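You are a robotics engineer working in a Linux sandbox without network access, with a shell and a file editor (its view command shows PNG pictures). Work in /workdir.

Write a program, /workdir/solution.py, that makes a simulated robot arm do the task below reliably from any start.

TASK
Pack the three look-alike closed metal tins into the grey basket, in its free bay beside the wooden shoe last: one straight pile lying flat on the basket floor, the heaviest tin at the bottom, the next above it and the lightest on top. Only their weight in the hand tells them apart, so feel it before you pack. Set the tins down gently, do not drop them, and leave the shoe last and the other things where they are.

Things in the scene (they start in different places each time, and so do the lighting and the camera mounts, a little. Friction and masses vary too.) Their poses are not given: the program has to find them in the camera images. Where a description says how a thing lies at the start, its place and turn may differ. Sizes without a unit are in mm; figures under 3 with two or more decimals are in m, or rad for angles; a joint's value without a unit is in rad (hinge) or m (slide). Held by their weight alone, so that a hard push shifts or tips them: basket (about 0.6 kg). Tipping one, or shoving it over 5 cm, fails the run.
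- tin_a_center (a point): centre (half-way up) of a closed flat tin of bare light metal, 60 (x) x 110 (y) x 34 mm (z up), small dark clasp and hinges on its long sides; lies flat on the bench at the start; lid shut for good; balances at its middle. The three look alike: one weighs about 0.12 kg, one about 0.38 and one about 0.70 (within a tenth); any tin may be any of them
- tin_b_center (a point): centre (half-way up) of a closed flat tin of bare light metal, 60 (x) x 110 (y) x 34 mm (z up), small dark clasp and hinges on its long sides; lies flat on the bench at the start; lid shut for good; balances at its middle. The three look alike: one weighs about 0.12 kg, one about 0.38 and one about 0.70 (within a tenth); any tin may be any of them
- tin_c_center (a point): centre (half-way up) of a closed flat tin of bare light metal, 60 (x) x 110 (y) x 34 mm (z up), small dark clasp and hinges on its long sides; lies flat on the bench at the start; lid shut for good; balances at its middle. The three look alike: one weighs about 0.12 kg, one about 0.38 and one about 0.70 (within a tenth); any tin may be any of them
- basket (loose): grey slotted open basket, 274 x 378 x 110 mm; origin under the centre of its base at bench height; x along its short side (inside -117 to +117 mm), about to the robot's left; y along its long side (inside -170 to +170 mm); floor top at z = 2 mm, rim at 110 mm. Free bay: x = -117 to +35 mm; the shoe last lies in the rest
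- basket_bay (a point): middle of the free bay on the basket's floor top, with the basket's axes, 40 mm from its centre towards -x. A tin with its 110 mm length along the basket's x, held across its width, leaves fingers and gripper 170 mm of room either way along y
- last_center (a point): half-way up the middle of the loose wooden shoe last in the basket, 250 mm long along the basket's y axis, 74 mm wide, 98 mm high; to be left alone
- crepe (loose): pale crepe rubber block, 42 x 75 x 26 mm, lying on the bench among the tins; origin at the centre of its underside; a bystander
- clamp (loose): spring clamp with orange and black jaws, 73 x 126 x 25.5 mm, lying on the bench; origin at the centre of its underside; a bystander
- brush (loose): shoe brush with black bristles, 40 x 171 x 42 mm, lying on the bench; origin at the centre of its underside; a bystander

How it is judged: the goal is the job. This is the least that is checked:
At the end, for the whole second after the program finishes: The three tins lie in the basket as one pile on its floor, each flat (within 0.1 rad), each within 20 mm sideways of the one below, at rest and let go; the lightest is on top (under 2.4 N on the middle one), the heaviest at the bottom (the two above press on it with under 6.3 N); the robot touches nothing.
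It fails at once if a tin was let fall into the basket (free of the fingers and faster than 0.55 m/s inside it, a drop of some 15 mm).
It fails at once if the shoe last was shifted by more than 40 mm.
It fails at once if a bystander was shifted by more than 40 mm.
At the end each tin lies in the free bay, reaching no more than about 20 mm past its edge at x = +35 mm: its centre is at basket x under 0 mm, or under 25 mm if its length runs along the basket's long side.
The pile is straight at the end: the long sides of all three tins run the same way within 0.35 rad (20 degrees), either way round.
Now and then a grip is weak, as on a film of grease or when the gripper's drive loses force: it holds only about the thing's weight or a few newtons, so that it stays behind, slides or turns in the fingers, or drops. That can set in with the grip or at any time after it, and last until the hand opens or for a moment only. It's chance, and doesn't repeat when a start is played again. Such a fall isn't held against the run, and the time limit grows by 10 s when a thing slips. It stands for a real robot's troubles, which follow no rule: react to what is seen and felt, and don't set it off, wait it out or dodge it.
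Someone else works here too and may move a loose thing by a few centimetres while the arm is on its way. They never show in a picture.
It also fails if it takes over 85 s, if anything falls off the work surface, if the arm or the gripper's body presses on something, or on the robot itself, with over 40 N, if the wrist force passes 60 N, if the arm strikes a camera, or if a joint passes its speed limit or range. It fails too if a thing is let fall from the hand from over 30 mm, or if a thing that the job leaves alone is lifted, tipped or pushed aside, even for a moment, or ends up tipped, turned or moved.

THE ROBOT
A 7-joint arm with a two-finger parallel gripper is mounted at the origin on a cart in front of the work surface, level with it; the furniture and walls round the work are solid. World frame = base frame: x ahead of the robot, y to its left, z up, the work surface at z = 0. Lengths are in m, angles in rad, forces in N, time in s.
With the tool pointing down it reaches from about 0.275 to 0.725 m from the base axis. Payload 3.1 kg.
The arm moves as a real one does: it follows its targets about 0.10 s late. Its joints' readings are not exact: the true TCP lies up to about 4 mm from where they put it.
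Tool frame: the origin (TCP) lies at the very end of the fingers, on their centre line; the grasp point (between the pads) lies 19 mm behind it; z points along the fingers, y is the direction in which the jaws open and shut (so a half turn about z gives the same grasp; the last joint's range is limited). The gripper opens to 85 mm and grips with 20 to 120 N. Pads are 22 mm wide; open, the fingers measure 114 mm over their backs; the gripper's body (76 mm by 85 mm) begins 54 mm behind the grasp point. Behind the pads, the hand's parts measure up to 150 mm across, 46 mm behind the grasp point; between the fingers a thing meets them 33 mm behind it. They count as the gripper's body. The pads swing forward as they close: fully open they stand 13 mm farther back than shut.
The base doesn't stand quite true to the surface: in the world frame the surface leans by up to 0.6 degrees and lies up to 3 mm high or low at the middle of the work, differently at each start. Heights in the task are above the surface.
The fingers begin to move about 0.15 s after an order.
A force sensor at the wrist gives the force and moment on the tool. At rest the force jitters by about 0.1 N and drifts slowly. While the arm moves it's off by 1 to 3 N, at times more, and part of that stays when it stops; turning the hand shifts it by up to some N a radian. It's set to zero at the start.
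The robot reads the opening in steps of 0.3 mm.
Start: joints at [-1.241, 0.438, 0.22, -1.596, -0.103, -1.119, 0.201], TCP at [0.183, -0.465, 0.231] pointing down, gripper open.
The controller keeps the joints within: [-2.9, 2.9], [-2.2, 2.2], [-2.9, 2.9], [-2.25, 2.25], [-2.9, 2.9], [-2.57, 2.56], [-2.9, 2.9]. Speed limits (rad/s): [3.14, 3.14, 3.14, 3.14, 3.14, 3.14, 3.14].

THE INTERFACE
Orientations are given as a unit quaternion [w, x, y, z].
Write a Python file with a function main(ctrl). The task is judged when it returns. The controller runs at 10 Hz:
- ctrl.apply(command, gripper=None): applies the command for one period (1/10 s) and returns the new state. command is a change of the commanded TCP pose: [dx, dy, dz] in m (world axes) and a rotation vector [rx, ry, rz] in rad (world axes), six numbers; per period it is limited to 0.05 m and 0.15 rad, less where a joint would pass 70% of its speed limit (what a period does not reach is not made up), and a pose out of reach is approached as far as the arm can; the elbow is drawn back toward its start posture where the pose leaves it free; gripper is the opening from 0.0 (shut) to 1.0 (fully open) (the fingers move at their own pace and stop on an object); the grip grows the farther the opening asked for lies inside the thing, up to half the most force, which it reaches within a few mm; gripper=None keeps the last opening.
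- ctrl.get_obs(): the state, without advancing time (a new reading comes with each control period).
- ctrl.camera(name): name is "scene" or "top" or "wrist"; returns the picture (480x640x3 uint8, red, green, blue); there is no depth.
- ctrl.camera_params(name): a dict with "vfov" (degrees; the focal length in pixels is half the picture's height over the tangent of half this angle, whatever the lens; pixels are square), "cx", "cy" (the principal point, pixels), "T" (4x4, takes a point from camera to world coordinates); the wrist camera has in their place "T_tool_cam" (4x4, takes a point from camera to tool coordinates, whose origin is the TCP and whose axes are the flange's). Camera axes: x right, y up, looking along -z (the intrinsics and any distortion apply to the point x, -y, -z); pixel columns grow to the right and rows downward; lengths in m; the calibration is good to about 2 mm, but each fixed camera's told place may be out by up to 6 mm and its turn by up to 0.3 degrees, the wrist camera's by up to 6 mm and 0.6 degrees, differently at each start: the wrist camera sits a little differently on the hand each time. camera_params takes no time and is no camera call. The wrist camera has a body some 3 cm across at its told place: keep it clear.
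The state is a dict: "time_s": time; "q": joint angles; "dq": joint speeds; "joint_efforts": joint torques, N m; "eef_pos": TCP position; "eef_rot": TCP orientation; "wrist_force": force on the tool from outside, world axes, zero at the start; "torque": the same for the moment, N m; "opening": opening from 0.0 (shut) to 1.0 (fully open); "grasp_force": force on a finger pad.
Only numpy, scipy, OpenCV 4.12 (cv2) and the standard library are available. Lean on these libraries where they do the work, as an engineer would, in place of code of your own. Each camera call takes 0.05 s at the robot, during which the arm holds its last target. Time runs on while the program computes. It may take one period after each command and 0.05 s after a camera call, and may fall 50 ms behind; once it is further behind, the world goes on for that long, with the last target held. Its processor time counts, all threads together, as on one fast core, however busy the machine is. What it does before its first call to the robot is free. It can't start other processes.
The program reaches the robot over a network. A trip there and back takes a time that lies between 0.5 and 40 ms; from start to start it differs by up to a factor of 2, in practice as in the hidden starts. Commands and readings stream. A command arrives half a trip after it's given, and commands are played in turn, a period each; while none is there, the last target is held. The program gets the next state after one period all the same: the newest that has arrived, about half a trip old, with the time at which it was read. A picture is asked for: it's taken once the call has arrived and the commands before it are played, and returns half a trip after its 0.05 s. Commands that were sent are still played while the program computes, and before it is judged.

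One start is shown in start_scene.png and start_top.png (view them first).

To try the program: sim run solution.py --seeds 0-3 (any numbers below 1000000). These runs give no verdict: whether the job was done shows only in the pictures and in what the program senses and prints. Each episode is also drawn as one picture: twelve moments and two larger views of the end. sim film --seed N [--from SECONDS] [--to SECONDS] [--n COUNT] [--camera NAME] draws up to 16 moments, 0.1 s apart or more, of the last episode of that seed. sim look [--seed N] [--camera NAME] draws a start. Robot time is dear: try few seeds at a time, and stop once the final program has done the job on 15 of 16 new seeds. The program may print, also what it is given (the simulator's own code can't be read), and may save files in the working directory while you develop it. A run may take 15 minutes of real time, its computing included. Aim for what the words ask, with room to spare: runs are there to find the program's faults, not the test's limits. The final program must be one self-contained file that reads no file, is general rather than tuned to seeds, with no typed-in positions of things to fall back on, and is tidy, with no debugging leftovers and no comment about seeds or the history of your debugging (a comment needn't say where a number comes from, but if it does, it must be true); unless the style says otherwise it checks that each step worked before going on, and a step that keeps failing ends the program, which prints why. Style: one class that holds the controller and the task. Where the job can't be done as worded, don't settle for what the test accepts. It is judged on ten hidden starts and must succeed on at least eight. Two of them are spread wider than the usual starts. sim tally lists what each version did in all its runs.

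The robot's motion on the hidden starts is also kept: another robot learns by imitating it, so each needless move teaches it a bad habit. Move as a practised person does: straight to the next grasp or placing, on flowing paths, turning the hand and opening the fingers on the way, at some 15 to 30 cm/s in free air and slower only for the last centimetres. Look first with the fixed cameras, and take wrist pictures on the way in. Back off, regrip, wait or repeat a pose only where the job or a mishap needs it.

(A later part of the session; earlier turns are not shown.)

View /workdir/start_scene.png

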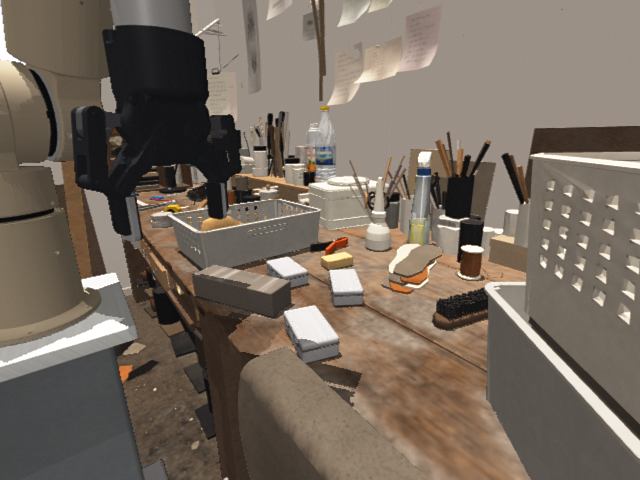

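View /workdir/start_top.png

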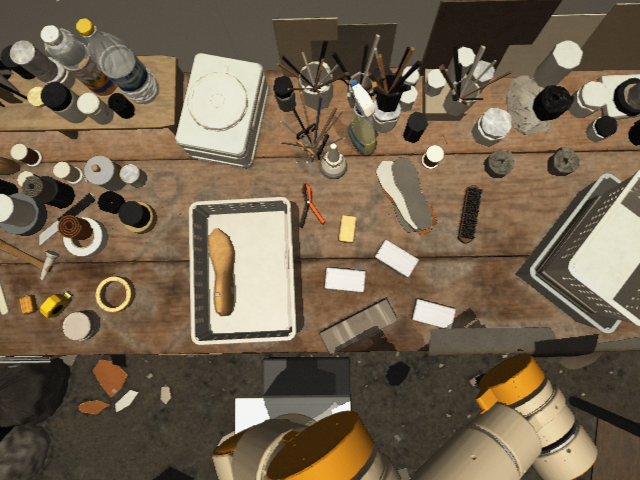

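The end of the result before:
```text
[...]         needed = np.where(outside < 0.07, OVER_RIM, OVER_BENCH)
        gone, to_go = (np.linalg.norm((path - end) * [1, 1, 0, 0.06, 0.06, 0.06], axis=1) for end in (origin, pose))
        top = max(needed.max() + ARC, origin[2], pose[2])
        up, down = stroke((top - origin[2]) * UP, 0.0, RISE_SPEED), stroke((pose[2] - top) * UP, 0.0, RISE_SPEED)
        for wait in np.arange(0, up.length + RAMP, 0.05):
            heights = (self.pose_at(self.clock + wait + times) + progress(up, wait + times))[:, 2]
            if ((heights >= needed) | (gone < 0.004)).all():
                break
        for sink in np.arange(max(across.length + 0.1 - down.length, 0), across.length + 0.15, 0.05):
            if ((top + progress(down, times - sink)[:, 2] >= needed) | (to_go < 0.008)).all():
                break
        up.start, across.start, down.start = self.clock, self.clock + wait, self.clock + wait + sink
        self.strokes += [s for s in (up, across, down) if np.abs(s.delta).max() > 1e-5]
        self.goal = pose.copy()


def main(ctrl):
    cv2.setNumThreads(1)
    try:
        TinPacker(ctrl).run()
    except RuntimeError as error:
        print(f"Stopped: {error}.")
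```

```bash
cd /workdir && cat -n solution.py | sed -n 1,540p
```

```bash
cd /workdir && cat -n solution.py | sed -n 541,1100p
```

```text
     1	"""Weigh three look-alike tins in the hand and pile them in the basket, heaviest first.
     2	
     3	A pose is (x, y, z, yaw, pitch, roll) in the world frame. A tin's frame lies at its centre with
     4	x along its length. The hand frame lies at the TCP with x towards the wrist camera, y along the
     5	jaws and z up the arm, so an upright hand has no pitch or roll.
     6	"""
     7	import itertools
     8	from collections import deque
     9	from types import SimpleNamespace
    10	
    11	import cv2
    12	import numpy as np
    13	from scipy.ndimage import map_coordinates
    14	from scipy.optimize import least_squares, minimize
    15	from scipy.spatial.transform import Rotation
    16	
    17	# Things
    18	TIN = np.array([0.110, 0.060, 0.034])
    19	TIN_SEEN = np.array([0.109, 0.059, 0.032])  # its rounded edges trim the outline
    20	RANK_NAMES = ("heaviest", "middle", "lightest")
    21	RANK_LIMITS = np.array([5.15, 2.35])  # N, between the ranks
    22	RIM = np.array([0.274, 0.378, 0.0])
    23	RIM_Z = 0.110
    24	FLOOR_Z = 0.002
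    25	BAY_X = -0.040
    26	BAY_LOW, BAY_HIGH = np.array([-0.117, -0.170]), np.array([0.037, 0.170])
    27	WALL_FLARE = 0.08
    28	WORK_LOW, WORK_HIGH = np.array([0.27, -0.66]), np.array([0.80, 0.55])
    29	
    30	# Robot
    31	PERIOD = 0.1
    32	START_TCP = np.array([0.183, -0.465, 0.231])
    33	TOOL_IN_HAND = np.diag([1.0, -1.0, -1.0, 1.0])
    34	FULL_OPENING = 0.085
    35	SHOULDER_Z, WRIST_Z, REACH = 0.375, 0.37, 0.745  # REACH is from shoulder to wrist
    36	TWIST_RANGE = (-2.5, 2.8)  # hand yaw less its bearing from the base, within the last joint's range
    37	KNEE = 175  # grey level above which the cameras compress brightness, and tint with it
    38	PICTURE_AGE = 0.058  # s by which a picture precedes the reading that follows it
    39	PAD_EDGE = np.array([[0.0095, 0.050, 0.013], [0.0095, 0.0430, 0.013],
    40	                     [-0.0125, 0.0430, 0.013], [-0.0125, 0.0430, 0.045]])
    41	PAD_OUTLINE = np.vstack([PAD_EDGE, PAD_EDGE * [1, -1, 1]])
    42	PAD_SIDES = [(0, 1), (1, 2), (2, 3), (5, 4), (6, 5), (7, 6)]
    43	HAND_PARTS = (  # centre and size: fingers, linkage, body, wrist, camera
    44	    ((0, 0, 0.035), (0.024, 0.104, 0.055)), ((0, 0, 0.095), (0.036, 0.146, 0.060)),
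    45	    ((0, 0, 0.110), (0.076, 0.085, 0.074)), ((0, 0, 0.190), (0.080, 0.080, 0.090)),
    46	    ((0.084, 0.006, 0.142), (0.030, 0.030, 0.030)))
    47	
    48	# Motion
    49	SPEED, RISE_SPEED, TURN_SPEED, TILT_SPEED, RAMP = 0.26, 0.18, 1.0, 0.4, 0.5
    50	OVER_BENCH, OVER_RIM, LOOK_HEIGHT = 0.07, 0.14, 0.21
    51	ARC = 0.025  # by which a path tops the height it needs
    52	HOVER = 0.06  # above a grasp or a placing, where the last picture is taken
    53	GRASP_DEPTH = 0.012  # of the TCP below the tin's centre
    54	JAW_ROOMS = (0.015, 0.007)  # opening beyond the tin's width: usual, and among other things
    55	SQUEEZE = 0.014
    56	TIP_OVER = 0.7  # lean from which a tin on its long side falls flat
    57	WEIGH_LIFT = 0.016
    58	TOUCH_SPEED = 0.007
    59	BUMP_FORCE = 7.5
    60	MAX_MISHAPS = 6
    61	
    62	UP = np.array([0, 0, 1.0, 0, 0, 0])
    63	CORNERS = np.array(list(itertools.product((-0.5, 0.5), repeat=3)))
    64	LATTICE = np.array(list(itertools.product(np.linspace(-0.5, 0.5, 5), repeat=3)))
    65	
    66	
    67	# ---------------------------------------------------------------- geometry
    68	
    69	def wrap(angle, period=2 * np.pi):
    70	    return (angle + period / 2) % period - period / 2
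    71	
    72	
    73	def matrix(pose):
    74	    m = np.eye(4)
    75	    m[:3, :3] = Rotation.from_euler("ZYX", pose[3:]).as_matrix()
    76	    m[:3, 3] = pose[:3]
    77	    return m
    78	
    79	
    80	def as_pose(m):
    81	    return np.r_[m[:3, 3], Rotation.from_matrix(m[:3, :3]).as_euler("ZYX")]
    82	
    83	
    84	def compose(a, b):
    85	    return as_pose(matrix(a) @ matrix(b))
    86	
    87	
    88	def inverse(pose):
    89	    return as_pose(np.linalg.inv(matrix(pose)))
    90	
    91	
    92	def transform(pose, points):
    93	    m = matrix(pose)
    94	    return points @ m[:3, :3].T + m[:3, 3]
    95	
    96	
    97	def box(pose, size=TIN_SEEN):
    98	    return transform(pose, CORNERS * size)
    99	
   100	
   101	def half_turn(pose):
   102	    return compose(pose, [0, 0, 0, np.pi, 0, 0])
   103	
   104	
   105	def distance(a, b):
   106	    return float(np.linalg.norm(a[:2] - b[:2]))
   107	
   108	
   109	def tilt(pose):
   110	    return float(np.arccos(np.cos(pose[4]) * np.cos(pose[5])))
   111	
   112	
   113	def hand_pose(obs):
   114	    tool = np.eye(4)
   115	    tool[:3, :3] = Rotation.from_quat(obs["eef_rot"], scalar_first=True).as_matrix()
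   116	    tool[:3, 3] = obs["eef_pos"]
   117	    return as_pose(tool @ TOOL_IN_HAND)
   118	
   119	
   120	def twist(pose):
   121	    return wrap(pose[3] - np.arctan2(pose[1], pose[0]))
   122	
   123	
   124	def unwound(pose):
   125	    """The same pose with its yaw as the last joint has to reach it."""
   126	    return np.r_[pose[:3], np.arctan2(pose[1], pose[0]) + twist(pose), pose[4:]]
   127	
   128	
   129	def overtwisted(hand):
   130	    return not TWIST_RANGE[0] < twist(hand) < TWIST_RANGE[1]
   131	
   132	
   133	def overreach(hand):
   134	    """How much nearer to the base the hand has to come for the arm to reach it."""
   135	    wrist = transform(hand, WRIST_Z * UP[:3])
   136	    return max(np.hypot(*wrist[:2]) - np.sqrt(REACH ** 2 - (wrist[2] - SHOULDER_Z) ** 2), 0)
   137	
   138	
   139	def new_tin(pose, home, rank=None):
   140	    """home is a free place for it on the bench; rank counts from the heaviest; struck lists failed grasps."""
   141	    return SimpleNamespace(pose=pose, home=home, rank=rank, retried=False, struck=[])
   142	
   143	
   144	def on_edge(tin_pose):
   145	    return abs(tin_pose[5]) > 1.0
   146	
   147	
   148	def jaw_width(tin_pose):
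   149	    return TIN[2] if on_edge(tin_pose) else TIN[1]
   150	
   151	
   152	def stroke(delta, start, speed):
   153	    """A straight change of pose with smooth speed ramps. Overlapping strokes add up to a curve."""
   154	    cruise = max(np.linalg.norm(delta[:3]) / speed, abs(delta[3]) / TURN_SPEED, np.abs(delta[4:]).max() / TILT_SPEED)
   155	    ramp = min(RAMP, max(np.sqrt(cruise * RAMP), 0.15))
   156	    return SimpleNamespace(delta=delta, start=start, ramp=ramp, length=max(cruise, ramp) + ramp)
   157	
   158	
   159	def progress(move, times):
   160	    """The part of a stroke's change that is done at each of the times."""
   161	    def ramp_integral(t):
   162	        u = np.clip(t, 0, move.ramp)
   163	        return (u - np.sin(np.pi * u / move.ramp) * move.ramp / np.pi) / 2 + np.maximum(t - u, 0)
   164	
   165	    t, cruise = np.asarray(times) - move.start, move.length - move.ramp
   166	    return np.multiply.outer((ramp_integral(t) - ramp_integral(t - cruise)) / cruise, move.delta)
   167	
   168	
   169	# ---------------------------------------------------------------- pictures
   170	
   171	def make_view(image, params, world_from_camera):
   172	    """A picture with its projection and its tint: blue and green over red, which shadows leave alone."""
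   173	    f = image.shape[0] / 2 / np.tan(np.radians(params["vfov"]) / 2)
   174	    lens = np.array([[f, 0, params["cx"]], [0, f, params["cy"]], [0, 0, 1]])
   175	    level = np.arange(256, dtype=np.float32)
   176	    shoulder = KNEE + (256 - KNEE) * np.arctanh(np.maximum(level - KNEE, 0) / (256 - KNEE))
   177	    red, green, blue = cv2.split(cv2.LUT(image, np.where(level > KNEE, shoulder, level) + 2))
   178	    return SimpleNamespace(
   179	        image=image, brightness=cv2.max(cv2.max(*cv2.split(image)[:2]), image[..., 2]),
   180	        blue=cv2.GaussianBlur(blue / red, (3, 3), 0), green=cv2.GaussianBlur(green / red, (3, 3), 0),
   181	        projection=lens @ np.diag([1.0, -1, -1]) @ np.linalg.inv(world_from_camera)[:3])
   182	
   183	
   184	def project(view, points):
   185	    h = points @ view.projection[:, :3].T + view.projection[:, 3]
   186	    return h[:, :2] / np.maximum(h[:, 2:], 1e-3)
   187	
   188	
   189	def silhouette(view, solids, grow=0):
   190	    """The pixels covered by convex solids, each given by its corners."""
   191	    mask = np.zeros(view.blue.shape, np.uint8)
   192	    for corners in solids:
   193	        hull = cv2.convexHull(project(view, corners).round().astype(np.int32))
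   194	        cv2.fillConvexPoly(mask, hull, 1)
   195	        if grow:
   196	            cv2.polylines(mask, [hull], True, 1, 2 * grow)
   197	    return mask > 0
   198	
   199	
   200	def plan_view(view, field, z, low, high, cell):
   201	    """The field resampled on a level grid at height z; columns run along x and rows along y."""
   202	    grid = np.array([[cell, 0, low[0]], [0, cell, low[1]], [0, 0, z], [0, 0, 1]])
   203	    size = np.ceil((high - low) / cell).astype(int)
   204	    return cv2.warpPerspective(field, view.projection @ grid, tuple(size), borderMode=cv2.BORDER_REPLICATE,
   205	                               flags=cv2.INTER_LINEAR | cv2.WARP_INVERSE_MAP)
   206	
   207	
   208	def find_rectangles(view, field, size, z, low, high, yaws, count):
   209	    """Poses of the level rectangles at height z that stand out most from their surroundings."""
   210	    cell, band = size[0] / 45 + 0.001, 0.018
   211	    n = int((np.hypot(*size[:2]) / 2 + band) / cell) + 1
   212	    plan = plan_view(view, field, z, low - n * cell, high + n * cell, cell)
   213	    x, y = np.meshgrid(*[np.arange(-n, n + 1) * cell] * 2)
   214	    scores = []
   215	    for yaw in yaws:
   216	        c, s = np.cos(yaw), np.sin(yaw)
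   217	        out = np.maximum(np.abs(c * x + s * y) - size[0] / 2, np.abs(c * y - s * x) - size[1] / 2)
   218	        inner, outer = (out < 0) & (out > -1.5 * band), (out > 0) & (out < band)
   219	        kernel = (inner / inner.sum() - outer / outer.sum()).astype(np.float32)
   220	        scores.append(cv2.matchTemplate(plan, kernel, cv2.TM_CCORR))
   221	    best, turn = np.max(scores, 0), np.argmax(scores, 0)
   222	    poses = []
   223	    for _ in range(count):
   224	        row, col = np.unravel_index(best.argmax(), best.shape)
   225	        poses.append(np.r_[low + cell * np.array([col, row]), z, yaws[turn[row, col]], 0, 0])
   226	        cv2.circle(best, (int(col), int(row)), int(0.7 * size[1] / cell), -1e3, -1)
   227	    return poses
   228	
   229	
   230	def fit_outline(view, field, model, guess, slack, reaches, contrast, sides=None):
   231	    """Pull the outline of model(parameters) onto the edges where the field falls off.
   232	
   233	    slack is how far each parameter may be off (0 fixes it), reaches the search ranges in pixels.
   234	    NaN in the field marks hidden pixels. Returns the parameters and the share of the visible
   235	    outline that lies on an edge.
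   236	    """
   237	    free = np.flatnonzero(slack)
   238	    scale = np.diag(slack)[:, free]
   239	    change = np.zeros(len(free))
   240	    for reach in reaches:
   241	        pixels = project(view, model(guess + scale @ change))
   242	        if sides is None:
   243	            hull = cv2.convexHull(pixels.astype(np.float32), returnPoints=False).ravel()
   244	            pairs = np.c_[hull, np.roll(hull, -1)]
   245	        else:
   246	            pairs = np.array(sides)
   247	        lengths = np.linalg.norm(pixels[pairs[:, 1]] - pixels[pairs[:, 0]], axis=1)
   248	        counts = np.minimum(lengths / max(lengths.sum() / 110, 2), 60).astype(int)
   249	        if counts.sum() < 8:
   250	            return guess, 0.0
   251	        i, j = np.repeat(pairs, counts, axis=0).T
   252	        t = np.concatenate([np.linspace(0.08, 0.92, n) for n in counts])[:, None]
   253	        along = pixels[j] - pixels[i]
   254	        normal = along[:, ::-1] * [1, -1] / np.linalg.norm(along, axis=1)[:, None]
   255	        steps = np.arange(-reach - 2, reach + 2.1, 0.5)
   256	        lines = (pixels[i] + t * along)[:, None] + steps[:, None] * normal[:, None]
   257	        profile = cv2.remap(field, lines.astype(np.float32), None, cv2.INTER_LINEAR, borderValue=np.nan)
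   258	        visible = np.isfinite(profile[:, len(steps) // 2])
   259	        fall = cv2.blur(np.nan_to_num(profile[:, :-6] - profile[:, 6:]), (5, 1))
   260	        # Among clear edges the nearest wins, however strong the others are.
   261	        peak = (fall == cv2.dilate(fall, np.ones((1, 9)))) & (fall > contrast)
   262	        merit = peak * (np.minimum(fall / contrast, 1.6) - 0.3 * np.abs(steps[3:-3]) / reach)
   263	        found = visible & peak.any(1)
   264	        edge = lines[np.arange(len(i)), merit.argmax(1) + 3]
   265	        if found.sum() < 8:
   266	            return guess, 0.0
   267	
   268	        def miss(d):
   269	            p = project(view, model(guess + scale @ d))
   270	            return ((p[i] + t * (p[j] - p[i]) - edge) * normal).sum(1)[found]
   271	
   272	        change = least_squares(lambda d: np.r_[miss(d), d], change, loss="cauchy",
   273	                               f_scale=max(1, reach / 4), max_nfev=8).x
   274	    return guess + scale @ change, float((np.abs(miss(change)) < 2.5).sum() / visible.sum())
   275	
   276	
   277	def fit_rim(view, guess, slack, reaches):
   278	    return fit_outline(view, np.clip(view.blue, 0.6, 0.95), lambda p: box(p, RIM)[::2], guess,
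   279	                       (slack, slack, 0, 5 * slack, 0, 0), reaches, 0.06)
   280	
   281	
   282	def find_rim(view, low, high, yaws, count):
   283	    guesses = find_rectangles(view, np.clip(view.blue, 0.6, 0.95), RIM, RIM_Z, low, high, yaws, count)
   284	    return max((fit_rim(view, guess, 0.02, (5, 2)) for guess in guesses), key=lambda fit: fit[1])
   285	
   286	
   287	def fit_area(view, gain, guess, lean, others):
   288	    """Move a tin until its silhouette takes in the most gain. Returns its pose and that gain.
   289	
   290	    Without lean the tin keeps the attitude and about the height of the guess. It is kept out of
   291	    the bench and of the tins at the poses in others.
   292	    """
   293	    sums = np.pad(np.cumsum(gain, axis=1), ((0, 0), (1, 0)))
   294	    to_others = [np.linalg.inv(matrix(p)) for p in others if distance(p, guess) < 0.15]
   295	    rows = np.arange(0, gain.shape[0], 2)
   296	    steps = np.diag([0.01, 0.01, 0.008 if lean else 0.003, 0.15, 0.2, 0.2])[:6 if lean else 4]
   297	
   298	    def loss(change):
   299	        pose = guess + change @ steps
   300	        corners = box(pose)
   301	        hull = cv2.convexHull(project(view, corners).astype(np.float32))[:, 0]
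   302	        a, b = hull, np.roll(hull, -1, axis=0)
   303	        t = (rows[:, None] - a[:, 1]) / (b[:, 1] - a[:, 1] + 1e-6)
   304	        cuts = np.where((t >= 0) & (t <= 1), a[:, 0] + t * (b[:, 0] - a[:, 0]), np.nan)
   305	        ends = np.nan_to_num([np.fmin.reduce(cuts, 1), np.fmax.reduce(cuts, 1)]) + 0.5
   306	        left, right = map_coordinates(sums, [np.array([rows, rows]), ends], order=1, mode="nearest")
   307	        low = corners[:, 2].min()
   308	        stray = max(-0.003 - low, low - RIM_Z, 0) if lean else max(abs(pose[2] - guess[2]) - 0.004, 0)
   309	        inner = transform(pose, LATTICE * TIN)
   310	        for m in to_others:
   311	            stray += max((TIN / 2 - np.abs(inner @ m[:3, :3].T + m[:3, 3])).min(1).max() - 0.006, 0)
   312	        return -2 * (right - left).sum() + 3e5 * stray
   313	
   314	    start = np.zeros(len(steps))
   315	    simplex = np.vstack([start, np.eye(len(steps))])
   316	    best = minimize(loss, start, method="Nelder-Mead",
   317	                    options=dict(initial_simplex=simplex, xatol=0.05, fatol=5, maxfev=350))
   318	    pose = guess + best.x @ steps
   319	    pose[5] = wrap(pose[5], np.pi)
   320	    # A resting attitude is preferred unless leaning explains clearly more.
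   321	    return pose, -best.fun - (0.04 * silhouette(view, [box(pose)]).sum() if lean else 0)
   322	
   323	
   324	def tint_of(view, mask):
   325	    """The median tint of the masked pixels, without the burnt-out ones if enough others remain."""
   326	    sound = mask & (view.brightness < 245)
   327	    mask = sound if sound.sum() > 0.1 * mask.sum() else mask
   328	    return np.array([np.median(view.blue[mask][::5]), np.median(view.green[mask][::5])])
   329	
   330	
   331	def tin_cover(like):
   332	    """1 on tins, 0 elsewhere and one half where hidden."""
   333	    return np.nan_to_num(np.clip((like - 0.65) / 0.2, 0, 1), nan=0.5)
   334	
   335	
   336	class TinPacker:
   337	    """Holds the controller, what is known of the scene, and the steps of the job."""
   338	
   339	    def __init__(self, ctrl):
   340	        self.ctrl = ctrl
   341	        self.obs = ctrl.get_obs()
   342	        self.command = np.r_[START_TCP, hand_pose(self.obs)[3], 0, 0]
   343	        self.goal = self.command.copy()  # where the strokes under way will end
   344	        self.strokes = []
   345	        self.clock = 0.0
   346	        self.jaws = FULL_OPENING
   347	        self.jaw_room = JAW_ROOMS[0]
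   348	        self.clamped = False  # whether a joint ran so fast that the controller may have cut a command short
   349	        self.lifts = deque([0.0], maxlen=7)  # latest upward forces on the tool
   350	        self.mount_error = np.zeros(3)
   351	        self.top_error = np.zeros(6)  # of the top camera, against the wrist camera
   352	        self.tin_tint = {}  # by camera
   353	        self.basket = None  # pose of its rim
   354	        self.tins = []  # still to be packed
   355	        self.pile = []  # poses, from the bottom up
   356	        self.held = None  # pose of the gripped tin in the hand frame
   357	        self.tare = 0.0  # upward force on the empty hand just before the grip
   358	        self.mishaps = 0
   359	
   360	    # ------------------------------------------------------------ the job
   361	
   362	    def run(self):
   363	        self.survey()
   364	        while self.tins:
   365	            tin = self.next_tin()
   366	            trouble = self.handle(tin)
   367	            if trouble:
   368	                self.recover(tin, trouble)
   369	        print("Done: the three tins are piled in the basket.")
   370	
   371	    def next_tin(self):
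   372	        """The tin that belongs on the pile next or, while that is unknown, the nearest unweighed."""
   373	        due = [t for t in self.tins if t.rank == len(self.pile)]
   374	        unweighed = [t for t in self.tins if t.rank is None]
   375	        return min(due or unweighed or self.tins, key=lambda t: distance(t.pose, self.goal))
   376	
   377	    # Each step below returns None when it has worked, and otherwise what went wrong.
   378	
   379	    def handle(self, tin):
   380	        trouble = self.pick(tin)
   381	        if trouble:
   382	            return trouble
   383	        if on_edge(tin.pose):
   384	            return self.lay_flat(tin)
   385	        if tin.rank is None:
   386	            trouble = self.weigh(tin)
   387	        return trouble or (self.pack(tin) if tin.rank == len(self.pile) else self.put_back(tin))
   388	
   389	    def pick(self, tin):
   390	        grasp, self.jaw_room = self.plan_grasp(tin)
   391	        awkward = tilt(tin.pose) > 0.1 or self.in_basket(tin.pose)
   392	        back = (1.6 if awkward else 1) * HOVER * UP
   393	        for _ in range(3):
   394	            self.travel(unwound(compose(grasp, back)))
   395	            self.play(lead=0.8)
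   396	            self.jaws = jaw_width(tin.pose) + self.jaw_room
   397	            self.play(lead=0.3)
   398	            view = self.look("wrist")
   399	            if not self.locate(view, tin):
   400	                tin.retried = True
   401	                return "the tin is not where it was"
   402	            blocked = self.obstruction(view, jaw_width(tin.pose))
   403	            grasp, self.jaw_room = self.plan_grasp(tin, blocked)
   404	            change = compose(inverse(self.goal), compose(grasp, back))
   405	            if np.hypot(*change[:2]) < 0.02 and np.abs(change[3:]).max() < 0.15:
   406	                break
   407	        else:
   408	            return "the tin's place is unclear"
   409	        self.jaws = jaw_width(tin.pose) + self.jaw_room
   410	        self.shift(unwound(compose(grasp, back)))
   411	        tight = self.jaw_room < JAW_ROOMS[0] or blocked(grasp, self.jaw_room) > 0.02 or self.basket_room(grasp) < 0.001
   412	        if tight or tin.struck or tilt(tin.pose) > 0.1:
   413	            self.shift(unwound(compose(grasp, 0.03 * UP)), speed=0.06)
   414	            if not self.play(lead=0.2, guarded=True):
   415	                return "the hand struck something"
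   416	            self.shift(grasp, speed=0.015)
   417	        else:
   418	            self.shift(grasp, speed=0.12)
   419	        if not self.play(lead=0.1, guarded=True):
   420	            tin.struck.append(grasp)
   421	            return "the fingers struck something"
   422	        tin.struck = []
   423	        return self.grip(tin)
   424	
   425	    def grip(self, tin):
   426	        """Close in stages: pads that snap shut would slam the tin against the bench."""
   427	        width = jaw_width(tin.pose)
   428	        for gap in (0.004, 0.001, -0.001):
   429	            self.jaws = width + gap
   430	            self.tick()
   431	        self.tare = np.median(list(self.lifts)[-4:])
   432	        for gap in (-0.004, -SQUEEZE):
   433	            self.jaws = width + gap
   434	            self.tick()
   435	        for _ in range(5):
   436	            self.tick()
   437	            if self.obs["grasp_force"] > 30:
   438	                break
   439	        else:
   440	            return "the grip is not firm"
   441	        if abs(self.opening() - width) > 0.006:
   442	            return "the fingers did not close on the tin"
   443	        held = compose(inverse(hand_pose(self.obs)), tin.pose)
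   444	        if abs(held[3]) > np.pi / 2:
   445	            held = half_turn(held)
   446	        self.held = np.array([held[0], 0, held[2], 0, held[4], np.pi / 2 if on_edge(tin.pose) else 0])
   447	        return None
   448	
   449	    def weigh(self, tin):
   450	        self.shift(self.goal + WEIGH_LIFT * UP, speed=0.05)
   451	        self.play()
   452	        for _ in range(4):
   453	            self.tick()
   454	        weight = self.tare - np.median(list(self.lifts)[-4:])
   455	        before = self.held
   456	        if not self.check_hold(self.look("wrist")):
   457	            return "the tin stayed behind"
   458	        if box(before)[:, 2].min() - box(self.held)[:, 2].min() > 0.6 * WEIGH_LIFT or weight < 0.1:
   459	            return self.put_back(tin) or "the tin slid in the fingers"
   460	        rank = int((weight < RANK_LIMITS).sum())
   461	        print(f"A tin weighs {weight:.1f} N: the {RANK_NAMES[rank]}.")
   462	        if rank < len(self.pile) or any(t.rank == rank for t in self.tins):
   463	            for other in self.tins:
   464	                other.rank = None
   465	            return self.put_back(tin) or "two tins felt alike"
   466	        tin.rank = rank
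   467	        return None
   468	
   469	    def put_back(self, tin):
   470	        return self.set_down(tin, tin.pose, 0.002, lean=0.6, roll=self.goal[5])
   471	
   472	    def pack(self, tin):
   473	        self.follow_basket()
   474	        for _ in range(3):
   475	            entry = self.hand_for(self.pile_top())
   476	            entry[2] = OVER_RIM
   477	            self.travel(entry)
   478	            if not self.play(lead=0.35):
   479	                return "the tin slipped out"
   480	            moved = self.follow_basket()
   481	            view = self.look("wrist")
   482	            if not self.check_hold(view):
   483	                return "the tin slipped out"
   484	            if not moved:
   485	                break
   486	        else:
   487	            return "the basket's place is unclear"
   488	        target = self.aim(view)
   489	        trouble = self.set_down(tin, target, 0.004)
   490	        if trouble:
   491	            return trouble
   492	        self.shift(np.r_[self.goal[:2], OVER_RIM + ARC, self.goal[3:]])
   493	        self.play(lead=0.45 if len(self.tins) > 1 else 0)
   494	        pose, quality = self.fit_tin(self.look("wrist"), tin.pose, levels=len(self.pile) + 1)
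   495	        if quality < 0.6 or distance(pose, target) > 0.014 or abs(tin.pose[2] - target[2]) > 0.015:
   496	            return "the tin is not on the pile"
   497	        # The height is what the hand felt, unless a slip has made that differ from what is seen.
   498	        height = np.clip(tin.pose[2], pose[2] - 0.004, pose[2] + 0.004)
   499	        self.add_to_pile(tin, np.r_[pose[:2], height, pose[3:]])
   500	        return None
   501	
   502	    def add_to_pile(self, tin, pose):
   503	        self.pile.append(pose)
   504	        self.tins = [t for t in self.tins if t is not tin]
   505	
   506	    def set_down(self, tin, target, margin, lean=0.2, roll=0.0):
   507	        """Lower the tin to a margin above the target, feel for the support and let go."""
   508	        for height in (0.035, margin):
   509	            hand = self.hand_for(target, lean, roll)
   510	            if self.in_basket(target) and (abs(self.held[4]) > lean + 0.12 or self.basket_room(hand) < 0):
   511	                return "the tin sits askew in the fingers"
   512	            if height == margin:
   513	                self.shift(hand + margin * UP, speed=0.07)
   514	            elif self.goal[2] - hand[2] > 0.045:
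   515	                self.shift(hand + (self.goal[2] - hand[2]) * UP)
   516	                self.shift(hand + height * UP, delay=0 if distance(hand, self.command) < 0.025 else 0.25)
   517	                if not self.play(lead=0.3, guarded=True) or not self.check_hold(self.look("wrist")):
   518	                    return "the tin slipped out or caught on something"
   519	        borne = not self.play(lead=0.15, guarded=True) or self.feel_for_support(hand[2], target)
   520	        if not self.holding():
   521	            return "the tin slipped out"
   522	        if not borne:
   523	            return "the tin found nothing to rest on"
   524	        hand = hand_pose(self.obs)
   525	        tin.pose = np.r_[compose(hand, self.held)[:4], 0, self.held[5]]
   526	        self.strokes, self.goal = [], np.r_[self.command[:2], hand[2] + 0.0005, self.command[3:]]
   527	        self.let_go(tin)
   528	        return None
   529	
   530	    def feel_for_support(self, expected_z, target):
   531	        """Creep down until the tin's weight is off the hand."""
   532	        hanging = np.median(self.lifts)
   533	        for depth in (0.008, 0.018):
   534	            while self.holding() and self.command[2] > expected_z - depth:
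   535	                self.goal[2] -= TOUCH_SPEED * PERIOD
   536	                self.tick()
   537	                eased = self.command[2] < expected_z and min(list(self.lifts)[-3:]) > hanging + 1.5
   538	                if eased or self.lifts[-1] > hanging + (2.2 if self.command[2] < expected_z + 0.002 else 3.5):
   539	                    return True
   540	            # In a weak grip the tin rides up the fingers with next to no force.
```

```text
   541	            view = self.look("wrist")
   542	            if not self.check_hold(view):
   543	                return False
   544	            bottom = transform(view.hand, box(self.held, TIN))[:, 2].min()
   545	            if bottom > target[2] - TIN[2] / 2 - 0.004:
   546	                return True
   547	        return False
   548	
   549	    def let_go(self, tin):
   550	        self.held = None
   551	        self.jaws = jaw_width(tin.pose) + self.jaw_room
   552	        for _ in range(10):
   553	            self.tick()
   554	            if self.opening() > self.jaws - self.jaw_room / 2:
   555	                return
   556	        raise RuntimeError("the fingers do not open")
   557	
   558	    # ------------------------------------------------------------ mishaps
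   559	
   560	    def take_to_bench(self, tin, place, roll=0.0):
   561	        self.travel(self.hand_for(place, 0.6, roll) + HOVER * UP)
   562	        if not self.play(lead=0.25):
   563	            return "the tin slipped out"
   564	        return self.set_down(tin, place, 0.007, 0.6, roll)
   565	
   566	    def lay_flat(self, tin):
   567	        """Lean a tin that fell onto its long side past its tipping point on the bench, and let it settle."""
   568	        def hand_fault(way):
   569	            hand = self.hand_for(way[0], roll=way[1])
   570	            wrist = np.linalg.norm(transform(hand, WRIST_Z * UP[:3]) - SHOULDER_Z * UP[:3])
   571	            return (abs(way[0][3] - tin.home[3]) + 20 * max(0.42 - wrist, wrist - REACH + 0.02, 0)
   572	                    + 100 * max(0.02 - self.basket_room(hand), 0))
   573	
   574	        place, roll = min(((tin.home + [0, 0, 0, turn, 0, 0], roll) for turn in np.linspace(-1.2, 1.2, 9)
   575	                           for roll in (-TIP_OVER, TIP_OVER)), key=hand_fault)
   576	        trouble = self.take_to_bench(tin, place, roll)
   577	        if trouble:
   578	            return trouble
   579	        self.shift(unwound(compose(self.goal, HOVER * UP)), speed=0.05)
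   580	        self.play(lead=0.2)
   581	        self.search(tin)
   582	        return "the tin stayed on its side" if on_edge(tin.pose) else None
   583	
   584	    def recover(self, tin, trouble):
   585	        """Get the hand free after a mishap and find out where the tin lies now."""
   586	        self.mishaps += 1
   587	        print(f"Mishap: {trouble}.")
   588	        if self.mishaps > MAX_MISHAPS:
   589	            raise RuntimeError(f"too many mishaps, the last one: {trouble}")
   590	        self.brake()
   591	        if self.holding():
   592	            trouble = self.take_to_bench(tin, tin.home)
   593	            if self.holding():
   594	                raise RuntimeError(f"the tin cannot be laid down: {trouble}")
   595	            self.brake()
   596	        self.let_go(tin)
   597	        # A tin lost on the spot is simply taken again: the picture on the way in will show it.
   598	        on_the_spot = distance(self.goal, tin.pose) < 0.03 and self.goal[2] < tin.pose[2] + 0.09
   599	        tin.retried = on_the_spot and not tin.retried and not self.in_basket(tin.pose)
   600	        if tin.retried:
   601	            return
   602	        view = self.search(tin)
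   603	        if self.pile and self.in_basket(tin.pose):
   604	            self.recheck_pile(view, tin)
   605	        if tin.rank == len(self.pile) and self.fits_pile(tin.pose):
   606	            self.add_to_pile(tin, tin.pose)
   607	        elif abs(tin.pose[4]) > 1.2:
   608	            raise RuntimeError("a tin stands on its end")
   609	
   610	    def search(self, tin):
   611	        """Look for a lost tin from above, starting where the hand is. Returns the picture that shows it."""
   612	        spot = self.goal[:2]
   613	        for tries_left in range(3, -1, -1):
   614	            self.travel(unwound(np.r_[spot, LOOK_HEIGHT, self.goal[3], 0, 0]))
   615	            self.play()
   616	            self.tick()
   617	            self.follow_basket()
   618	            view = self.look("wrist")
   619	            pose = self.find_stray(view, tin)
   620	            if pose is not None and (distance(pose, spot) < 0.12 or not tries_left):
   621	                tin.pose = pose
   622	                return view
   623	            if pose is None:
   624	                pose = self.find_stray(self.look("top"), tin)
   625	            spot = tin.home[:2] if pose is None else pose[:2]
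   626	        raise RuntimeError("a tin is nowhere to be seen")
   627	
   628	    def recheck_pile(self, view, fallen):
   629	        """Follow the pile's top tin if the fallen one knocked it, and take it up again if it is off."""
   630	        if distance(fallen.pose, self.pile[-1]) < 0.03:
   631	            return
   632	        before = self.pile.pop()
   633	        top = new_tin(before, fallen.home, len(self.pile))
   634	        pose = self.find_stray(view, top, [before])
   635	        if pose is None or (distance(pose, before) < 0.005 and abs(wrap(pose[3] - before[3], np.pi)) < 0.08):
   636	            self.pile.append(before)
   637	        elif self.fits_pile(pose):
   638	            self.pile.append(np.r_[pose[:2], before[2], pose[3], 0, 0])
   639	        else:
   640	            top.pose = pose
   641	            self.tins.append(top)
   642	
   643	    def fits_pile(self, pose):
   644	        """Whether a tin that came to rest by itself already lies as the next one should."""
   645	        target = self.pile_top()
   646	        straight = abs(wrap(pose[3] - (self.pile[0] if self.pile else target)[3], np.pi)) < 0.15
   647	        if tilt(pose) > 0.05 or abs(pose[2] - target[2]) > 0.01 or not straight:
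   648	            return False
   649	        if self.pile:
   650	            return distance(pose, target) < 0.012
   651	        x, y = compose(inverse(self.basket), pose)[:2]
   652	        return abs(x - BAY_X) < 0.015 and abs(y) < 0.07
   653	
   654	    # ------------------------------------------------------------ planning
   655	
   656	    def pile_top(self):
   657	        """The pose in which the next tin should lie."""
   658	        if self.pile:
   659	            return np.r_[self.pile[-1][:2], self.pile[-1][2] + TIN[2], self.pile[-1][3], 0, 0]
   660	        spots = [compose(self.basket, [BAY_X, y, FLOOR_Z + TIN[2] / 2 - RIM_Z, np.pi, 0, 0])
   661	                 for y in (0, 0.02, -0.02, 0.04, -0.04, 0.06, -0.06)]
   662	        return min(spots, key=lambda p: max(np.hypot(*p[:2]), 0.66))
   663	
   664	    def hand_for(self, target, lean=0.2, roll=0.0):
   665	        """The hand pose that rests the held tin on the target, as level as the hand may lean."""
   666	        pitch = np.clip(-self.held[4], -lean, lean) if abs(self.held[4]) > 0.05 else 0.0
   667	        hands = []
   668	        for turn in (0, np.pi):
   669	            hand = np.r_[target[:3], target[3] + turn, pitch, roll]
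   670	            tin = compose(hand, self.held)
   671	            hand[:2] += target[:2] - tin[:2]
   672	            hand[2] += target[2] - TIN[2] / 2 - box(tin, TIN)[:, 2].min()
   673	            hands.append(unwound(hand))
   674	        return min(hands, key=lambda h: abs(h[3] - self.goal[3]) + 10 * overtwisted(h))
   675	
   676	    def in_basket(self, pose):
   677	        return bool((np.abs(compose(inverse(self.basket), pose)[:2]) < RIM[:2] / 2).all())
   678	
   679	    def basket_room(self, hand):
   680	        """The least gap between the hand and the basket's walls or the shoe last."""
   681	        points = np.vstack([np.add(centre, CORNERS * size) for centre, size in HAND_PARTS])
   682	        points = transform(compose(inverse(self.basket), hand), points)
   683	        low = points[points[:, 2] < 0.006]
   684	        if not len(low):
   685	            return 1.0
   686	        xy, flare = low[:, :2], WALL_FLARE * (low[:, 2:] + RIM_Z)
   687	        if self.in_basket(hand):
   688	            return float(np.minimum(xy - BAY_LOW + flare, BAY_HIGH + flare * [0, 1] - xy).min())
   689	        return float((np.abs(xy) - RIM[:2] / 2).max(1).min())
   690	
   691	    def plan_grasp(self, tin, blocked=lambda hand, room: 0.0):
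   692	        """A grasp across the tin and its jaw room: square on at the middle unless something is in the way."""
   693	        packings = [p[3] for p in map(unwound, (self.pile_top(), half_turn(self.pile_top()))) if not overtwisted(p)]
   694	        way = min(map(unwound, (tin.pose, half_turn(tin.pose))),
   695	                  key=lambda w: abs(w[3] - self.goal[3]) + 0.9 * np.abs(w[3] - packings).min() + 10 * overtwisted(w))
   696	        square, depth = (wrap(way[5], np.pi / 2), -0.006) if on_edge(way) else (way[5], GRASP_DEPTH)
   697	        pitches = (way[4], way[4] / 2, 0) if abs(way[4]) > 0.05 else (way[4], 0.15, -0.15)
   698	        options = [(abs(along) + 2.5 * (JAW_ROOMS[0] - room) + 0.3 * abs(roll) + 0.05 * abs(pitch - way[4])
   699	                    + 0.03 * (abs(pitch) > abs(way[4])), along, room, pitch, square + roll)
   700	                   for along in np.linspace(-0.032, 0.032, 9) for room in JAW_ROOMS
   701	                   for pitch in pitches for roll in (0, 0.08, -0.08, 0.2, -0.2)]
   702	        best, best_cost = None, np.inf
   703	        for cost, along, room, pitch, roll in sorted(options):
   704	            if cost >= best_cost:
   705	                break
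   706	            hand = compose(np.r_[transform(way, np.array([along, 0, 0])), way[3], pitch, roll], -depth * UP)
   707	            tips = transform(hand, CORNERS * (0.022, 0.09, 0) + (0, 0, 0.006))
   708	            hand = unwound(compose(hand, max(0.005 - tips[:, 2].min(), 0) * UP))
   709	            cost += 8 * max(0.005 - self.basket_room(hand), 0) + 8 * overreach(hand)
   710	            cost += 0.4 * np.sqrt(blocked(hand, room)) + sum(0.05 for h in tin.struck if distance(h, hand) < 0.012)
   711	            if cost < best_cost:
   712	                best, best_cost = (hand, room), cost
   713	        return best
   714	
   715	    # ------------------------------------------------------------ seeing
   716	
   717	    def look(self, name):
   718	        before = self.obs
   719	        image = self.ctrl.camera(name)
   720	        params = self.ctrl.camera_params(name)
   721	        self.obs = self.ctrl.get_obs()
   722	        if name != "wrist":
   723	            view = make_view(image, params, matrix(self.top_error) @ params["T"])
   724	        else:
   725	            hand = hand_pose(self.obs)
   726	            step = hand - hand_pose(before)
   727	            step[3:] = wrap(step[3:])
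   728	            hand -= step * PICTURE_AGE / max(self.obs["time_s"] - before["time_s"], PICTURE_AGE)
   729	            mount = TOOL_IN_HAND @ params["T_tool_cam"]
   730	            mount[:3, 3] += self.mount_error
   731	            view = make_view(image, params, matrix(hand) @ mount)
   732	            view.hand = hand
   733	        view.name = name
   734	        return view
   735	
   736	    def survey(self):
   737	        """Find the basket and the tins from above, and true up the wrist camera on the fingertips."""
   738	        wrist = self.look("wrist")
   739	        error, quality = fit_outline(
   740	            wrist, np.clip(wrist.blue, 0.7, 1.0), lambda e: transform(wrist.hand, PAD_OUTLINE - e),
   741	            np.zeros(3), [0.005] * 3, (20, 8, 3), 0.05, PAD_SIDES)
   742	        if quality > 0.4 and np.abs(error).max() < 0.01:
   743	            self.mount_error = error
   744	        top = self.look("top")
   745	        self.basket, quality = find_rim(top, np.array([0.35, -0.1]), np.array([0.78, 0.5]),
   746	                                        np.pi / 2 + np.linspace(-0.6, 0.6, 17), 3)
   747	        if quality < 0.5:
   748	            raise RuntimeError("the basket is not to be seen")
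   749	        grey = tint_of(top, silhouette(top, [box(self.pile_top())]))[0]
   750	        field = np.clip(top.blue / grey, 0.8, 1.05)
   751	        fits = [fit_outline(top, top.blue, box, pose - TIN[2] / 2 * UP, [0.01, 0.01, 0, 0.2, 0, 0], (4, 2), 0.08)
   752	                for pose in find_rectangles(top, field, TIN, TIN[2], WORK_LOW, np.array([WORK_HIGH[0], 0.25]),
   753	                                            np.arange(16) * np.pi / 16, 5)]
   754	        for pose, quality in fits:
   755	            if quality > 0.65 and not self.in_basket(pose) and len(self.tins) < 3:
   756	                self.tins.append(new_tin(pose, pose.copy()))
   757	        if len(self.tins) < 3:
   758	            raise RuntimeError(f"only {len(self.tins)} of the three tins are to be seen")
   759	        self.tin_tint["top"] = tint_of(top, silhouette(top, [box(t.pose, 0.8 * TIN) for t in self.tins]))
   760	
   761	    def follow_basket(self):
   762	        """If the top camera shows that the basket was moved, move the pile with it and say so."""
   763	        view = self.look("top")
   764	        found = find_rim(view, self.basket[:2] - 0.05, self.basket[:2] + 0.05,
   765	                         self.basket[3] + np.linspace(-0.2, 0.2, 7), 1)
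   766	        pose, quality = max(found, fit_rim(view, self.basket, 0.03, (16, 5, 2)), key=lambda fit: fit[1])
   767	        # The arm hides part of the rim, so a new place counts only if it fits clearly better.
   768	        better = quality > fit_rim(view, self.basket, 0.0002, (2,))[1] + 0.15
   769	        if not better or (distance(pose, self.basket) < 0.006 and abs(pose[3] - self.basket[3]) < 0.03):
   770	            return False
   771	        print(f"The basket has moved by {1000 * distance(pose, self.basket):.0f} mm.")
   772	        change = compose(pose, inverse(self.basket))
   773	        self.pile = [compose(change, p) for p in self.pile]
   774	        self.basket = pose
   775	        return True
   776	
   777	    def likeness(self, view):
   778	        """1 at the tins' tint, 0.6 at the basket's and 0 at the bench's."""
   779	        blue, green = self.tin_tint[view.name]
   780	        like = 1 - (blue - view.blue) / 0.15
   781	        glare = view.image[..., 2] > 250  # highlights on the bare metal have no tint left
   782	        basket = silhouette(view, [box(self.basket - RIM_Z / 2 * UP, RIM + RIM_Z * UP[:3])])
   783	        grey = basket & (like > 0) & (view.brightness > 55)
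   784	        if view.name == "wrist" and self.held is not None:
   785	            grey &= ~silhouette(view, [box(compose(view.hand, self.held))])
   786	        if grey.sum() > 3000:
   787	            # Tin and basket are nearly the same grey: measure along the difference this picture shows.
   788	            axis = tint_of(view, grey) - (blue, green)
   789	            axis /= max(axis @ axis, 0.02 ** 2)
   790	            towards = cv2.blur((view.blue - blue) * axis[0] + (view.green - green) * axis[1], (3, 3))
   791	            like = np.where(basket, np.minimum(np.maximum(1 - 0.4 * towards, 0.55), 2.5 * like + 0.6), like)
< truncated lines 252-262 >
...uette(view, [box(compose(view.hand, self.held))], grow=5)] = np.nan
   803	        return like
   804	
   805	    def hand_mask(self, view):
   806	        half = self.opening() / 2
   807	        parts = [((0, side * (half + 0.008), 0.03), (0.024, 0.018, 0.046)) for side in (-1, 1)]
   808	        parts += [((0, side * (half + 0.022), 0.07), (0.040, 0.060, 0.045)) for side in (-1, 1)]
   809	        parts += [((0, 0, 0.105), (0.076, 0.10, 0.02))]
   810	        return silhouette(view, [transform(view.hand, np.add(c, CORNERS * s)) for c, s in parts], grow=3)
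   811	
   812	    def fit_tin(self, view, guess, levels=1, slack=(0.01, 0.01, 0.004, 0.1, 0, 0), field=None):
   813	        """Refine the pose of a tin, or of the top one in a straight pile of so many levels."""
   814	        size = TIN_SEEN + (levels - 1) * TIN[2] * UP[:3]
   815	        corners = CORNERS * size - (levels - 1) * TIN[2] / 2 * UP[:3]
   816	        field = self.tin_field(view) if field is None else field
   817	        pose, quality = fit_outline(view, field, lambda p: transform(p, corners), guess, slack, (20, 7, 3), 0.17)
   818	        return (pose, quality) if abs(pose[2] - guess[2]) < 0.014 else (guess, 0.0)
   819	
   820	    def locate(self, view, tin):
   821	        """Update a tin's pose from a close wrist picture, also if it was moved a little."""
   822	        if "wrist" not in self.tin_tint:
   823	            near = silhouette(view, [box(tin.pose, TIN + 0.06)]) & (view.brightness > 55) & ~self.hand_mask(view)
   824	            self.tin_tint["wrist"] = tint_of(view, near & (view.blue > np.percentile(view.blue[near], 95) - 0.06))
   825	        field = self.tin_field(view)
   826	        if tilt(tin.pose) > 0.01 or self.in_basket(tin.pose):
   827	            square = np.r_[tin.pose[:4], 0, np.pi / 2 * on_edge(tin.pose)]
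   828	            pose = self.find_stray(view, tin, [tin.pose, square])
   829	            tin.pose = tin.pose if pose is None else pose
   830	            return pose is not None
   831	        pose, quality = self.fit_tin(view, tin.pose, slack=(0.01, 0.01, 0.01, 0.1, 0, 0), field=field)
   832	        if quality < 0.8:
   833	            others = [t.pose for t in self.tins if t is not tin] + self.pile
   834	            for guess in find_rectangles(view, tin_cover(field), TIN, tin.pose[2] + TIN[2] / 2, tin.pose[:2] - 0.07,
   835	                                         tin.pose[:2] + 0.07, tin.pose[3] + np.linspace(-0.8, 0.8, 9), 2):
   836	                if all(distance(guess, p) > 0.035 for p in others):
   837	                    fit = self.fit_tin(view, guess - TIN[2] / 2 * UP, field=field)
   838	                    pose, quality = max((pose, quality), fit, key=lambda f: f[1])
   839	        if quality < 0.6:
   840	            return False
   841	        if not self.top_error.any() and not self.pile and quality > 0.8 and distance(pose, tin.pose) < 0.02:
   842	            self.top_error[:2] = pose[:2] - tin.pose[:2]
   843	            self.basket = self.basket + self.top_error
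   844	            for other in self.tins:
   845	                if other.rank is None:
   846	                    other.pose, other.home = other.pose + self.top_error, other.home + self.top_error
   847	        tin.pose = pose
   848	        if pose[2] < TIN[2] and distance(pose, tin.home) < 0.07:
   849	            tin.home = pose.copy()
   850	        return True
   851	
   852	    def clutter(self, view):
   853	        """1 where something other than the bench shows: a tin, or anything yellow, orange or black."""
   854	        red, green, blue = cv2.split(cv2.blur(view.image, (3, 3)).astype(np.float32))
   855	        found = ((green - blue > 0.66 * (red - blue)) & (blue < 0.75 * red)) | (blue < 0.25 * red)
   856	        found |= self.likeness(view) > 0.78
   857	        if not self.in_basket(view.hand):
   858	            yellow = view.green - 0.6 * view.blue  # about the same all over the bench
   859	            brown = view.blue < self.tin_tint["wrist"][0] - 0.2
   860	            found |= brown & (yellow > np.median(yellow[brown][::20]) + 0.055)
   861	            found |= (view.brightness < 75) & (view.blue > self.tin_tint["wrist"][0] - 0.16)
   862	        return cv2.morphologyEx((found & ~self.hand_mask(view)).astype(np.float32), cv2.MORPH_OPEN, np.ones((3, 3)))
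   863	
   864	    def obstruction(self, view, width):
   865	        """A function that gives the share of the fingers' footprints that other things take up."""
   866	        clutter = self.clutter(view)
   867	
   868	        def blocked(hand, room):
   869	            x, y = np.meshgrid(np.linspace(-0.014, 0.014, 8), (width + room) / 2 + np.linspace(0.001, 0.017, 6))
   870	            spots = np.c_[x.ravel(), y.ravel(), np.full(x.size, 0.02)]
   871	            pixels = project(view, transform(hand, np.vstack([spots, spots * [1, -1, 1]])))
   872	            return float(cv2.remap(clutter, pixels[None].astype(np.float32), None, cv2.INTER_NEAREST).mean())
   873	
   874	        return blocked
   875	
   876	    def check_hold(self, view):
   877	        """See how the tin sits in the fingers; False if they no longer hold it."""
   878	        if not self.holding():
   879	            return False
   880	        self.tin_tint["wrist"] = tint_of(view, silhouette(view, [transform(view.hand, box(self.held, 0.5 * TIN))]))
   881	        field = self.likeness(view)
   882	        field[int(project(view, transform(view.hand, np.zeros((1, 3))))[0, 1]):] = np.nan
   883	        field[silhouette(view, [box(p) for p in self.pile], grow=4)] = np.nan
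   884	
   885	        def fit(guess):
   886	            return fit_outline(view, field, lambda p: transform(view.hand, box(p)), guess,
   887	                               (0.003, 0.002, 0.008, 0.02, 0.08, 0), (12, 4), 0.15)
   888	
   889	        pose, quality = fit(self.held)
   890	        if quality < 0.6:
   891	            guesses = [self.held + [0, 0, -sunk, 0, pitch, 0] for sunk in (0, 0.015) for pitch in (-0.6, -0.3, 0.3, 0.6)]
   892	            pose, quality = max([(pose, quality)] + [fit(g) for g in guesses], key=lambda f: f[1])
   893	        if quality > 0.4 and (abs(pose[2] - self.held[2]) > 0.005 or abs(pose[4] - self.held[4]) > 0.12):
   894	            self.held = pose
   895	        return True
   896	
   897	    def aim(self, view):
   898	        """The pose for the held tin, trued up on the pile below or, for the first, on the near rim."""
   899	        target = self.pile_top()
   900	        if self.pile:
   901	            pose, quality = self.fit_tin(view, self.pile[-1], len(self.pile), (0.006, 0.006, 0, 0, 0, 0))
   902	            if quality > 0.6:
   903	                target[:2] = pose[:2]
   904	            return target
   905	        rim = np.array([[-RIM[0] / 2, -0.13, 0], [-RIM[0] / 2, 0.13, 0]])
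   906	        field = np.clip(view.blue / self.tin_tint["wrist"][0], 0.7, 0.93)
   907	        field[np.isnan(self.tin_field(view))] = np.nan
   908	        error, quality = fit_outline(view, field, lambda e: transform(compose(self.basket, e), rim), np.zeros(6),
   909	                                     (0.01, 0, 0, 0.02, 0, 0), (30, 8, 3), 0.04, [(0, 1)])
   910	        if quality > 0.6:
   911	            target = compose(compose(self.basket, error), compose(inverse(self.basket), target))
   912	        return target
   913	
   914	    def find_stray(self, view, tin, guesses=None):
   915	        """The pose, in any attitude, that best explains the tin-coloured pixels the other tins leave."""
   916	        others = [t.pose for t in self.tins if t is not tin] + self.pile
   917	        field = self.tin_field(view)
   918	        bench = np.c_[list(itertools.product(*zip(WORK_LOW, WORK_HIGH))), np.zeros(4)]
   919	        field[view.brightness < 45] *= 0
   920	        field[~silhouette(view, [bench])] = 0
   921	        cover = tin_cover(cv2.blur(field, (3, 3)))
   922	        gain = (2 * cover - 1) * ~silhouette(view, [box(p) for p in others], grow=1)
   923	        if guesses is None:
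   924	            guesses = [tin.pose] + [p + TIN[2] * UP for p in self.pile[-1:]]
   925	            guesses += self.blob_guesses(view, gain > 0.2, others)
   926	        fits = [fit_area(view, gain, guess, lean, others) for guess in guesses
   927	                for lean in {abs(wrap(tilt(guess), np.pi / 2)) > 0.01, True}]
   928	        if not fits:
   929	            return None
   930	        pose, score = max(fits, key=lambda fit: fit[1])
   931	        area = silhouette(view, [box(pose)])
   932	        return pose if cover[area].mean() > 0.7 and gain[area].sum() > 0.04 * area.sum() else None
   933	
   934	    @staticmethod
   935	    def blob_guesses(view, mask, others):
   936	        """Ways in which a tin could rest where the largest blob of the mask is."""
   937	        mask = cv2.morphologyEx(mask.astype(np.uint8), cv2.MORPH_OPEN, np.ones((7, 7)))
   938	        contours = cv2.findContours(mask, cv2.RETR_EXTERNAL, cv2.CHAIN_APPROX_SIMPLE)[0]
   939	        if not contours:
   940	            return []
   941	        to_level = np.linalg.inv(view.projection @ np.array([[1, 0, 0], [0, 1, 0], [0, 0, TIN[2]], [0, 0, 1]]))
   942	        blob = cv2.perspectiveTransform(max(contours, key=cv2.contourArea).astype(np.float32), to_level)
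   943	        centre, (a, b), angle = cv2.minAreaRect(blob)
   944	        yaw = np.radians(angle) + (np.pi / 2 if b > a else 0)
   945	        attitudes = [(0, 0, 0), (np.pi / 2, 0, 0), (0, 0, np.pi / 2), (0, 0.4, 0), (0, -0.4, 0), (0, 0, 0.6), (0, 0, -0.6),
   946	                     (0, 1.0, 0), (0, -1.0, 0)]
   947	        guesses = [np.r_[centre, 0, yaw + turn, pitch, roll] for turn, pitch, roll in attitudes]
   948	        guesses = [g - box(g, TIN)[:, 2].min() * UP for g in guesses]
   949	        tops = [p[2] + TIN[2] / 2 for p in others if distance(p, guesses[0]) < 0.08]
   950	        return guesses + [g + max(tops) * UP for g in guesses[:5] if tops]
   951	
   952	    # ------------------------------------------------------------ moving
   953	
   954	    def opening(self):
   955	        return self.obs["opening"] * FULL_OPENING
   956	
   957	    def holding(self):
   958	        return self.held is not None and self.opening() > self.jaws + SQUEEZE / 2
   959	
   960	    def pose_at(self, times):
   961	        return self.goal + sum(progress(s, times) - s.delta for s in self.strokes)
   962	
   963	    def tick(self):
   964	        """Command one period of the strokes under way."""
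   965	        self.clock += PERIOD
   966	        self.strokes = [s for s in self.strokes if s.start + s.length > self.clock]
   967	        pose = self.pose_at(self.clock)
   968	        pose[:2] *= 1 - overreach(pose) / np.hypot(*pose[:2])
   969	        turn = Rotation.from_matrix(matrix(pose)[:3, :3] @ matrix(self.command)[:3, :3].T)
   970	        self.obs = self.ctrl.apply(np.r_[pose[:3] - self.command[:3], turn.as_rotvec()],
   971	                                   gripper=min(self.jaws / FULL_OPENING, 1.0))
   972	        self.command = pose
   973	        self.lifts.append(self.obs["wrist_force"][2])
   974	        self.clamped |= np.abs(self.obs["dq"]).max() > 2.0
   975	
   976	    def play(self, lead=0.0, guarded=False):
   977	        """Run the strokes until lead seconds remain; False if the tin is lost or the hand bumps."""
   978	        while any(s.start + s.length - self.clock > lead + 1e-6 for s in self.strokes):
   979	            self.tick()
   980	            if self.held is not None and not self.holding():
   981	                return False
   982	            if guarded and self.lifts[-1] - np.median(self.lifts) > BUMP_FORCE:
   983	                self.strokes, self.goal = [], self.command.copy()
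   984	                self.goal[2] = hand_pose(self.obs)[2]
   985	                return False
   986	        if self.clamped and not guarded:
   987	            # What was cut short is not made up: come to rest and go the remaining way from there.
   988	            goal = self.goal
   989	            while self.strokes:
   990	                self.tick()
   991	            self.tick()
   992	            self.command = unwound(hand_pose(self.obs))
   993	            self.goal, self.clamped = self.command.copy(), False
   994	            self.shift(goal)
   995	            return self.play(lead)
   996	        return True
   997	
   998	    def shift(self, pose, speed=RISE_SPEED, delay=0.0):
   999	        """Add a straight stroke to the pose."""
  1000	        if np.abs(pose - self.goal).max() > 1e-5:
  1001	            self.strokes.append(stroke(pose - self.goal, self.clock + delay, speed))
  1002	            self.goal = pose.copy()
  1003	
  1004	    def brake(self):
  1005	        step = self.pose_at(self.clock + PERIOD) - self.pose_at(self.clock)
  1006	        self.strokes = []
  1007	        for share in (0.6, 0.25):
  1008	            self.goal = self.command + share * step
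  1009	            self.tick()
  1010	
  1011	    def travel(self, pose):
  1012	        """Go up, across and down in one arc, overlapping the three as far as there is room."""
  1013	        origin = self.goal
  1014	        if distance(pose, origin) < 0.004 and abs(pose[3] - origin[3]) < 0.1:
  1015	            self.shift(pose)
  1016	            return
  1017	        across = stroke((pose - origin) * (1 - UP), 0.0, SPEED)
  1018	        times = np.linspace(0, across.length, 40)
  1019	        path = origin + progress(across, times)
  1020	        outside = (np.abs(transform(inverse(self.basket), path[:, :3])[:, :2]) - RIM[:2] / 2).max(1)
  1021	        needed = np.where(outside < 0.07, OVER_RIM, OVER_BENCH)
  1022	        gone, to_go = (np.linalg.norm((path - end) * [1, 1, 0, 0.06, 0.06, 0.06], axis=1) for end in (origin, pose))
  1023	        top = max(needed.max() + ARC, origin[2], pose[2])
  1024	        up, down = stroke((top - origin[2]) * UP, 0.0, RISE_SPEED), stroke((pose[2] - top) * UP, 0.0, RISE_SPEED)
  1025	        for wait in np.arange(0, up.length + RAMP, 0.05):
  1026	            heights = (self.pose_at(self.clock + wait + times) + progress(up, wait + times))[:, 2]
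  1027	            if ((heights >= needed) | (gone < 0.004)).all():
  1028	                break
  1029	        for sink in np.arange(max(across.length + 0.1 - down.length, 0), across.length + 0.15, 0.05):
  1030	            if ((top + progress(down, times - sink)[:, 2] >= needed) | (to_go < 0.008)).all():
  1031	                break
  1032	        up.start, across.start, down.start = self.clock, self.clock + wait, self.clock + wait + sink
  1033	        self.strokes += [s for s in (up, across, down) if np.abs(s.delta).max() > 1e-5]
  1034	        self.goal = pose.copy()
  1035	
  1036	
  1037	def main(ctrl):
  1038	    cv2.setNumThreads(1)
  1039	    try:
  1040	        TinPacker(ctrl).run()
  1041	    except RuntimeError as error:
  1042	        print(f"Stopped: {error}.")
```

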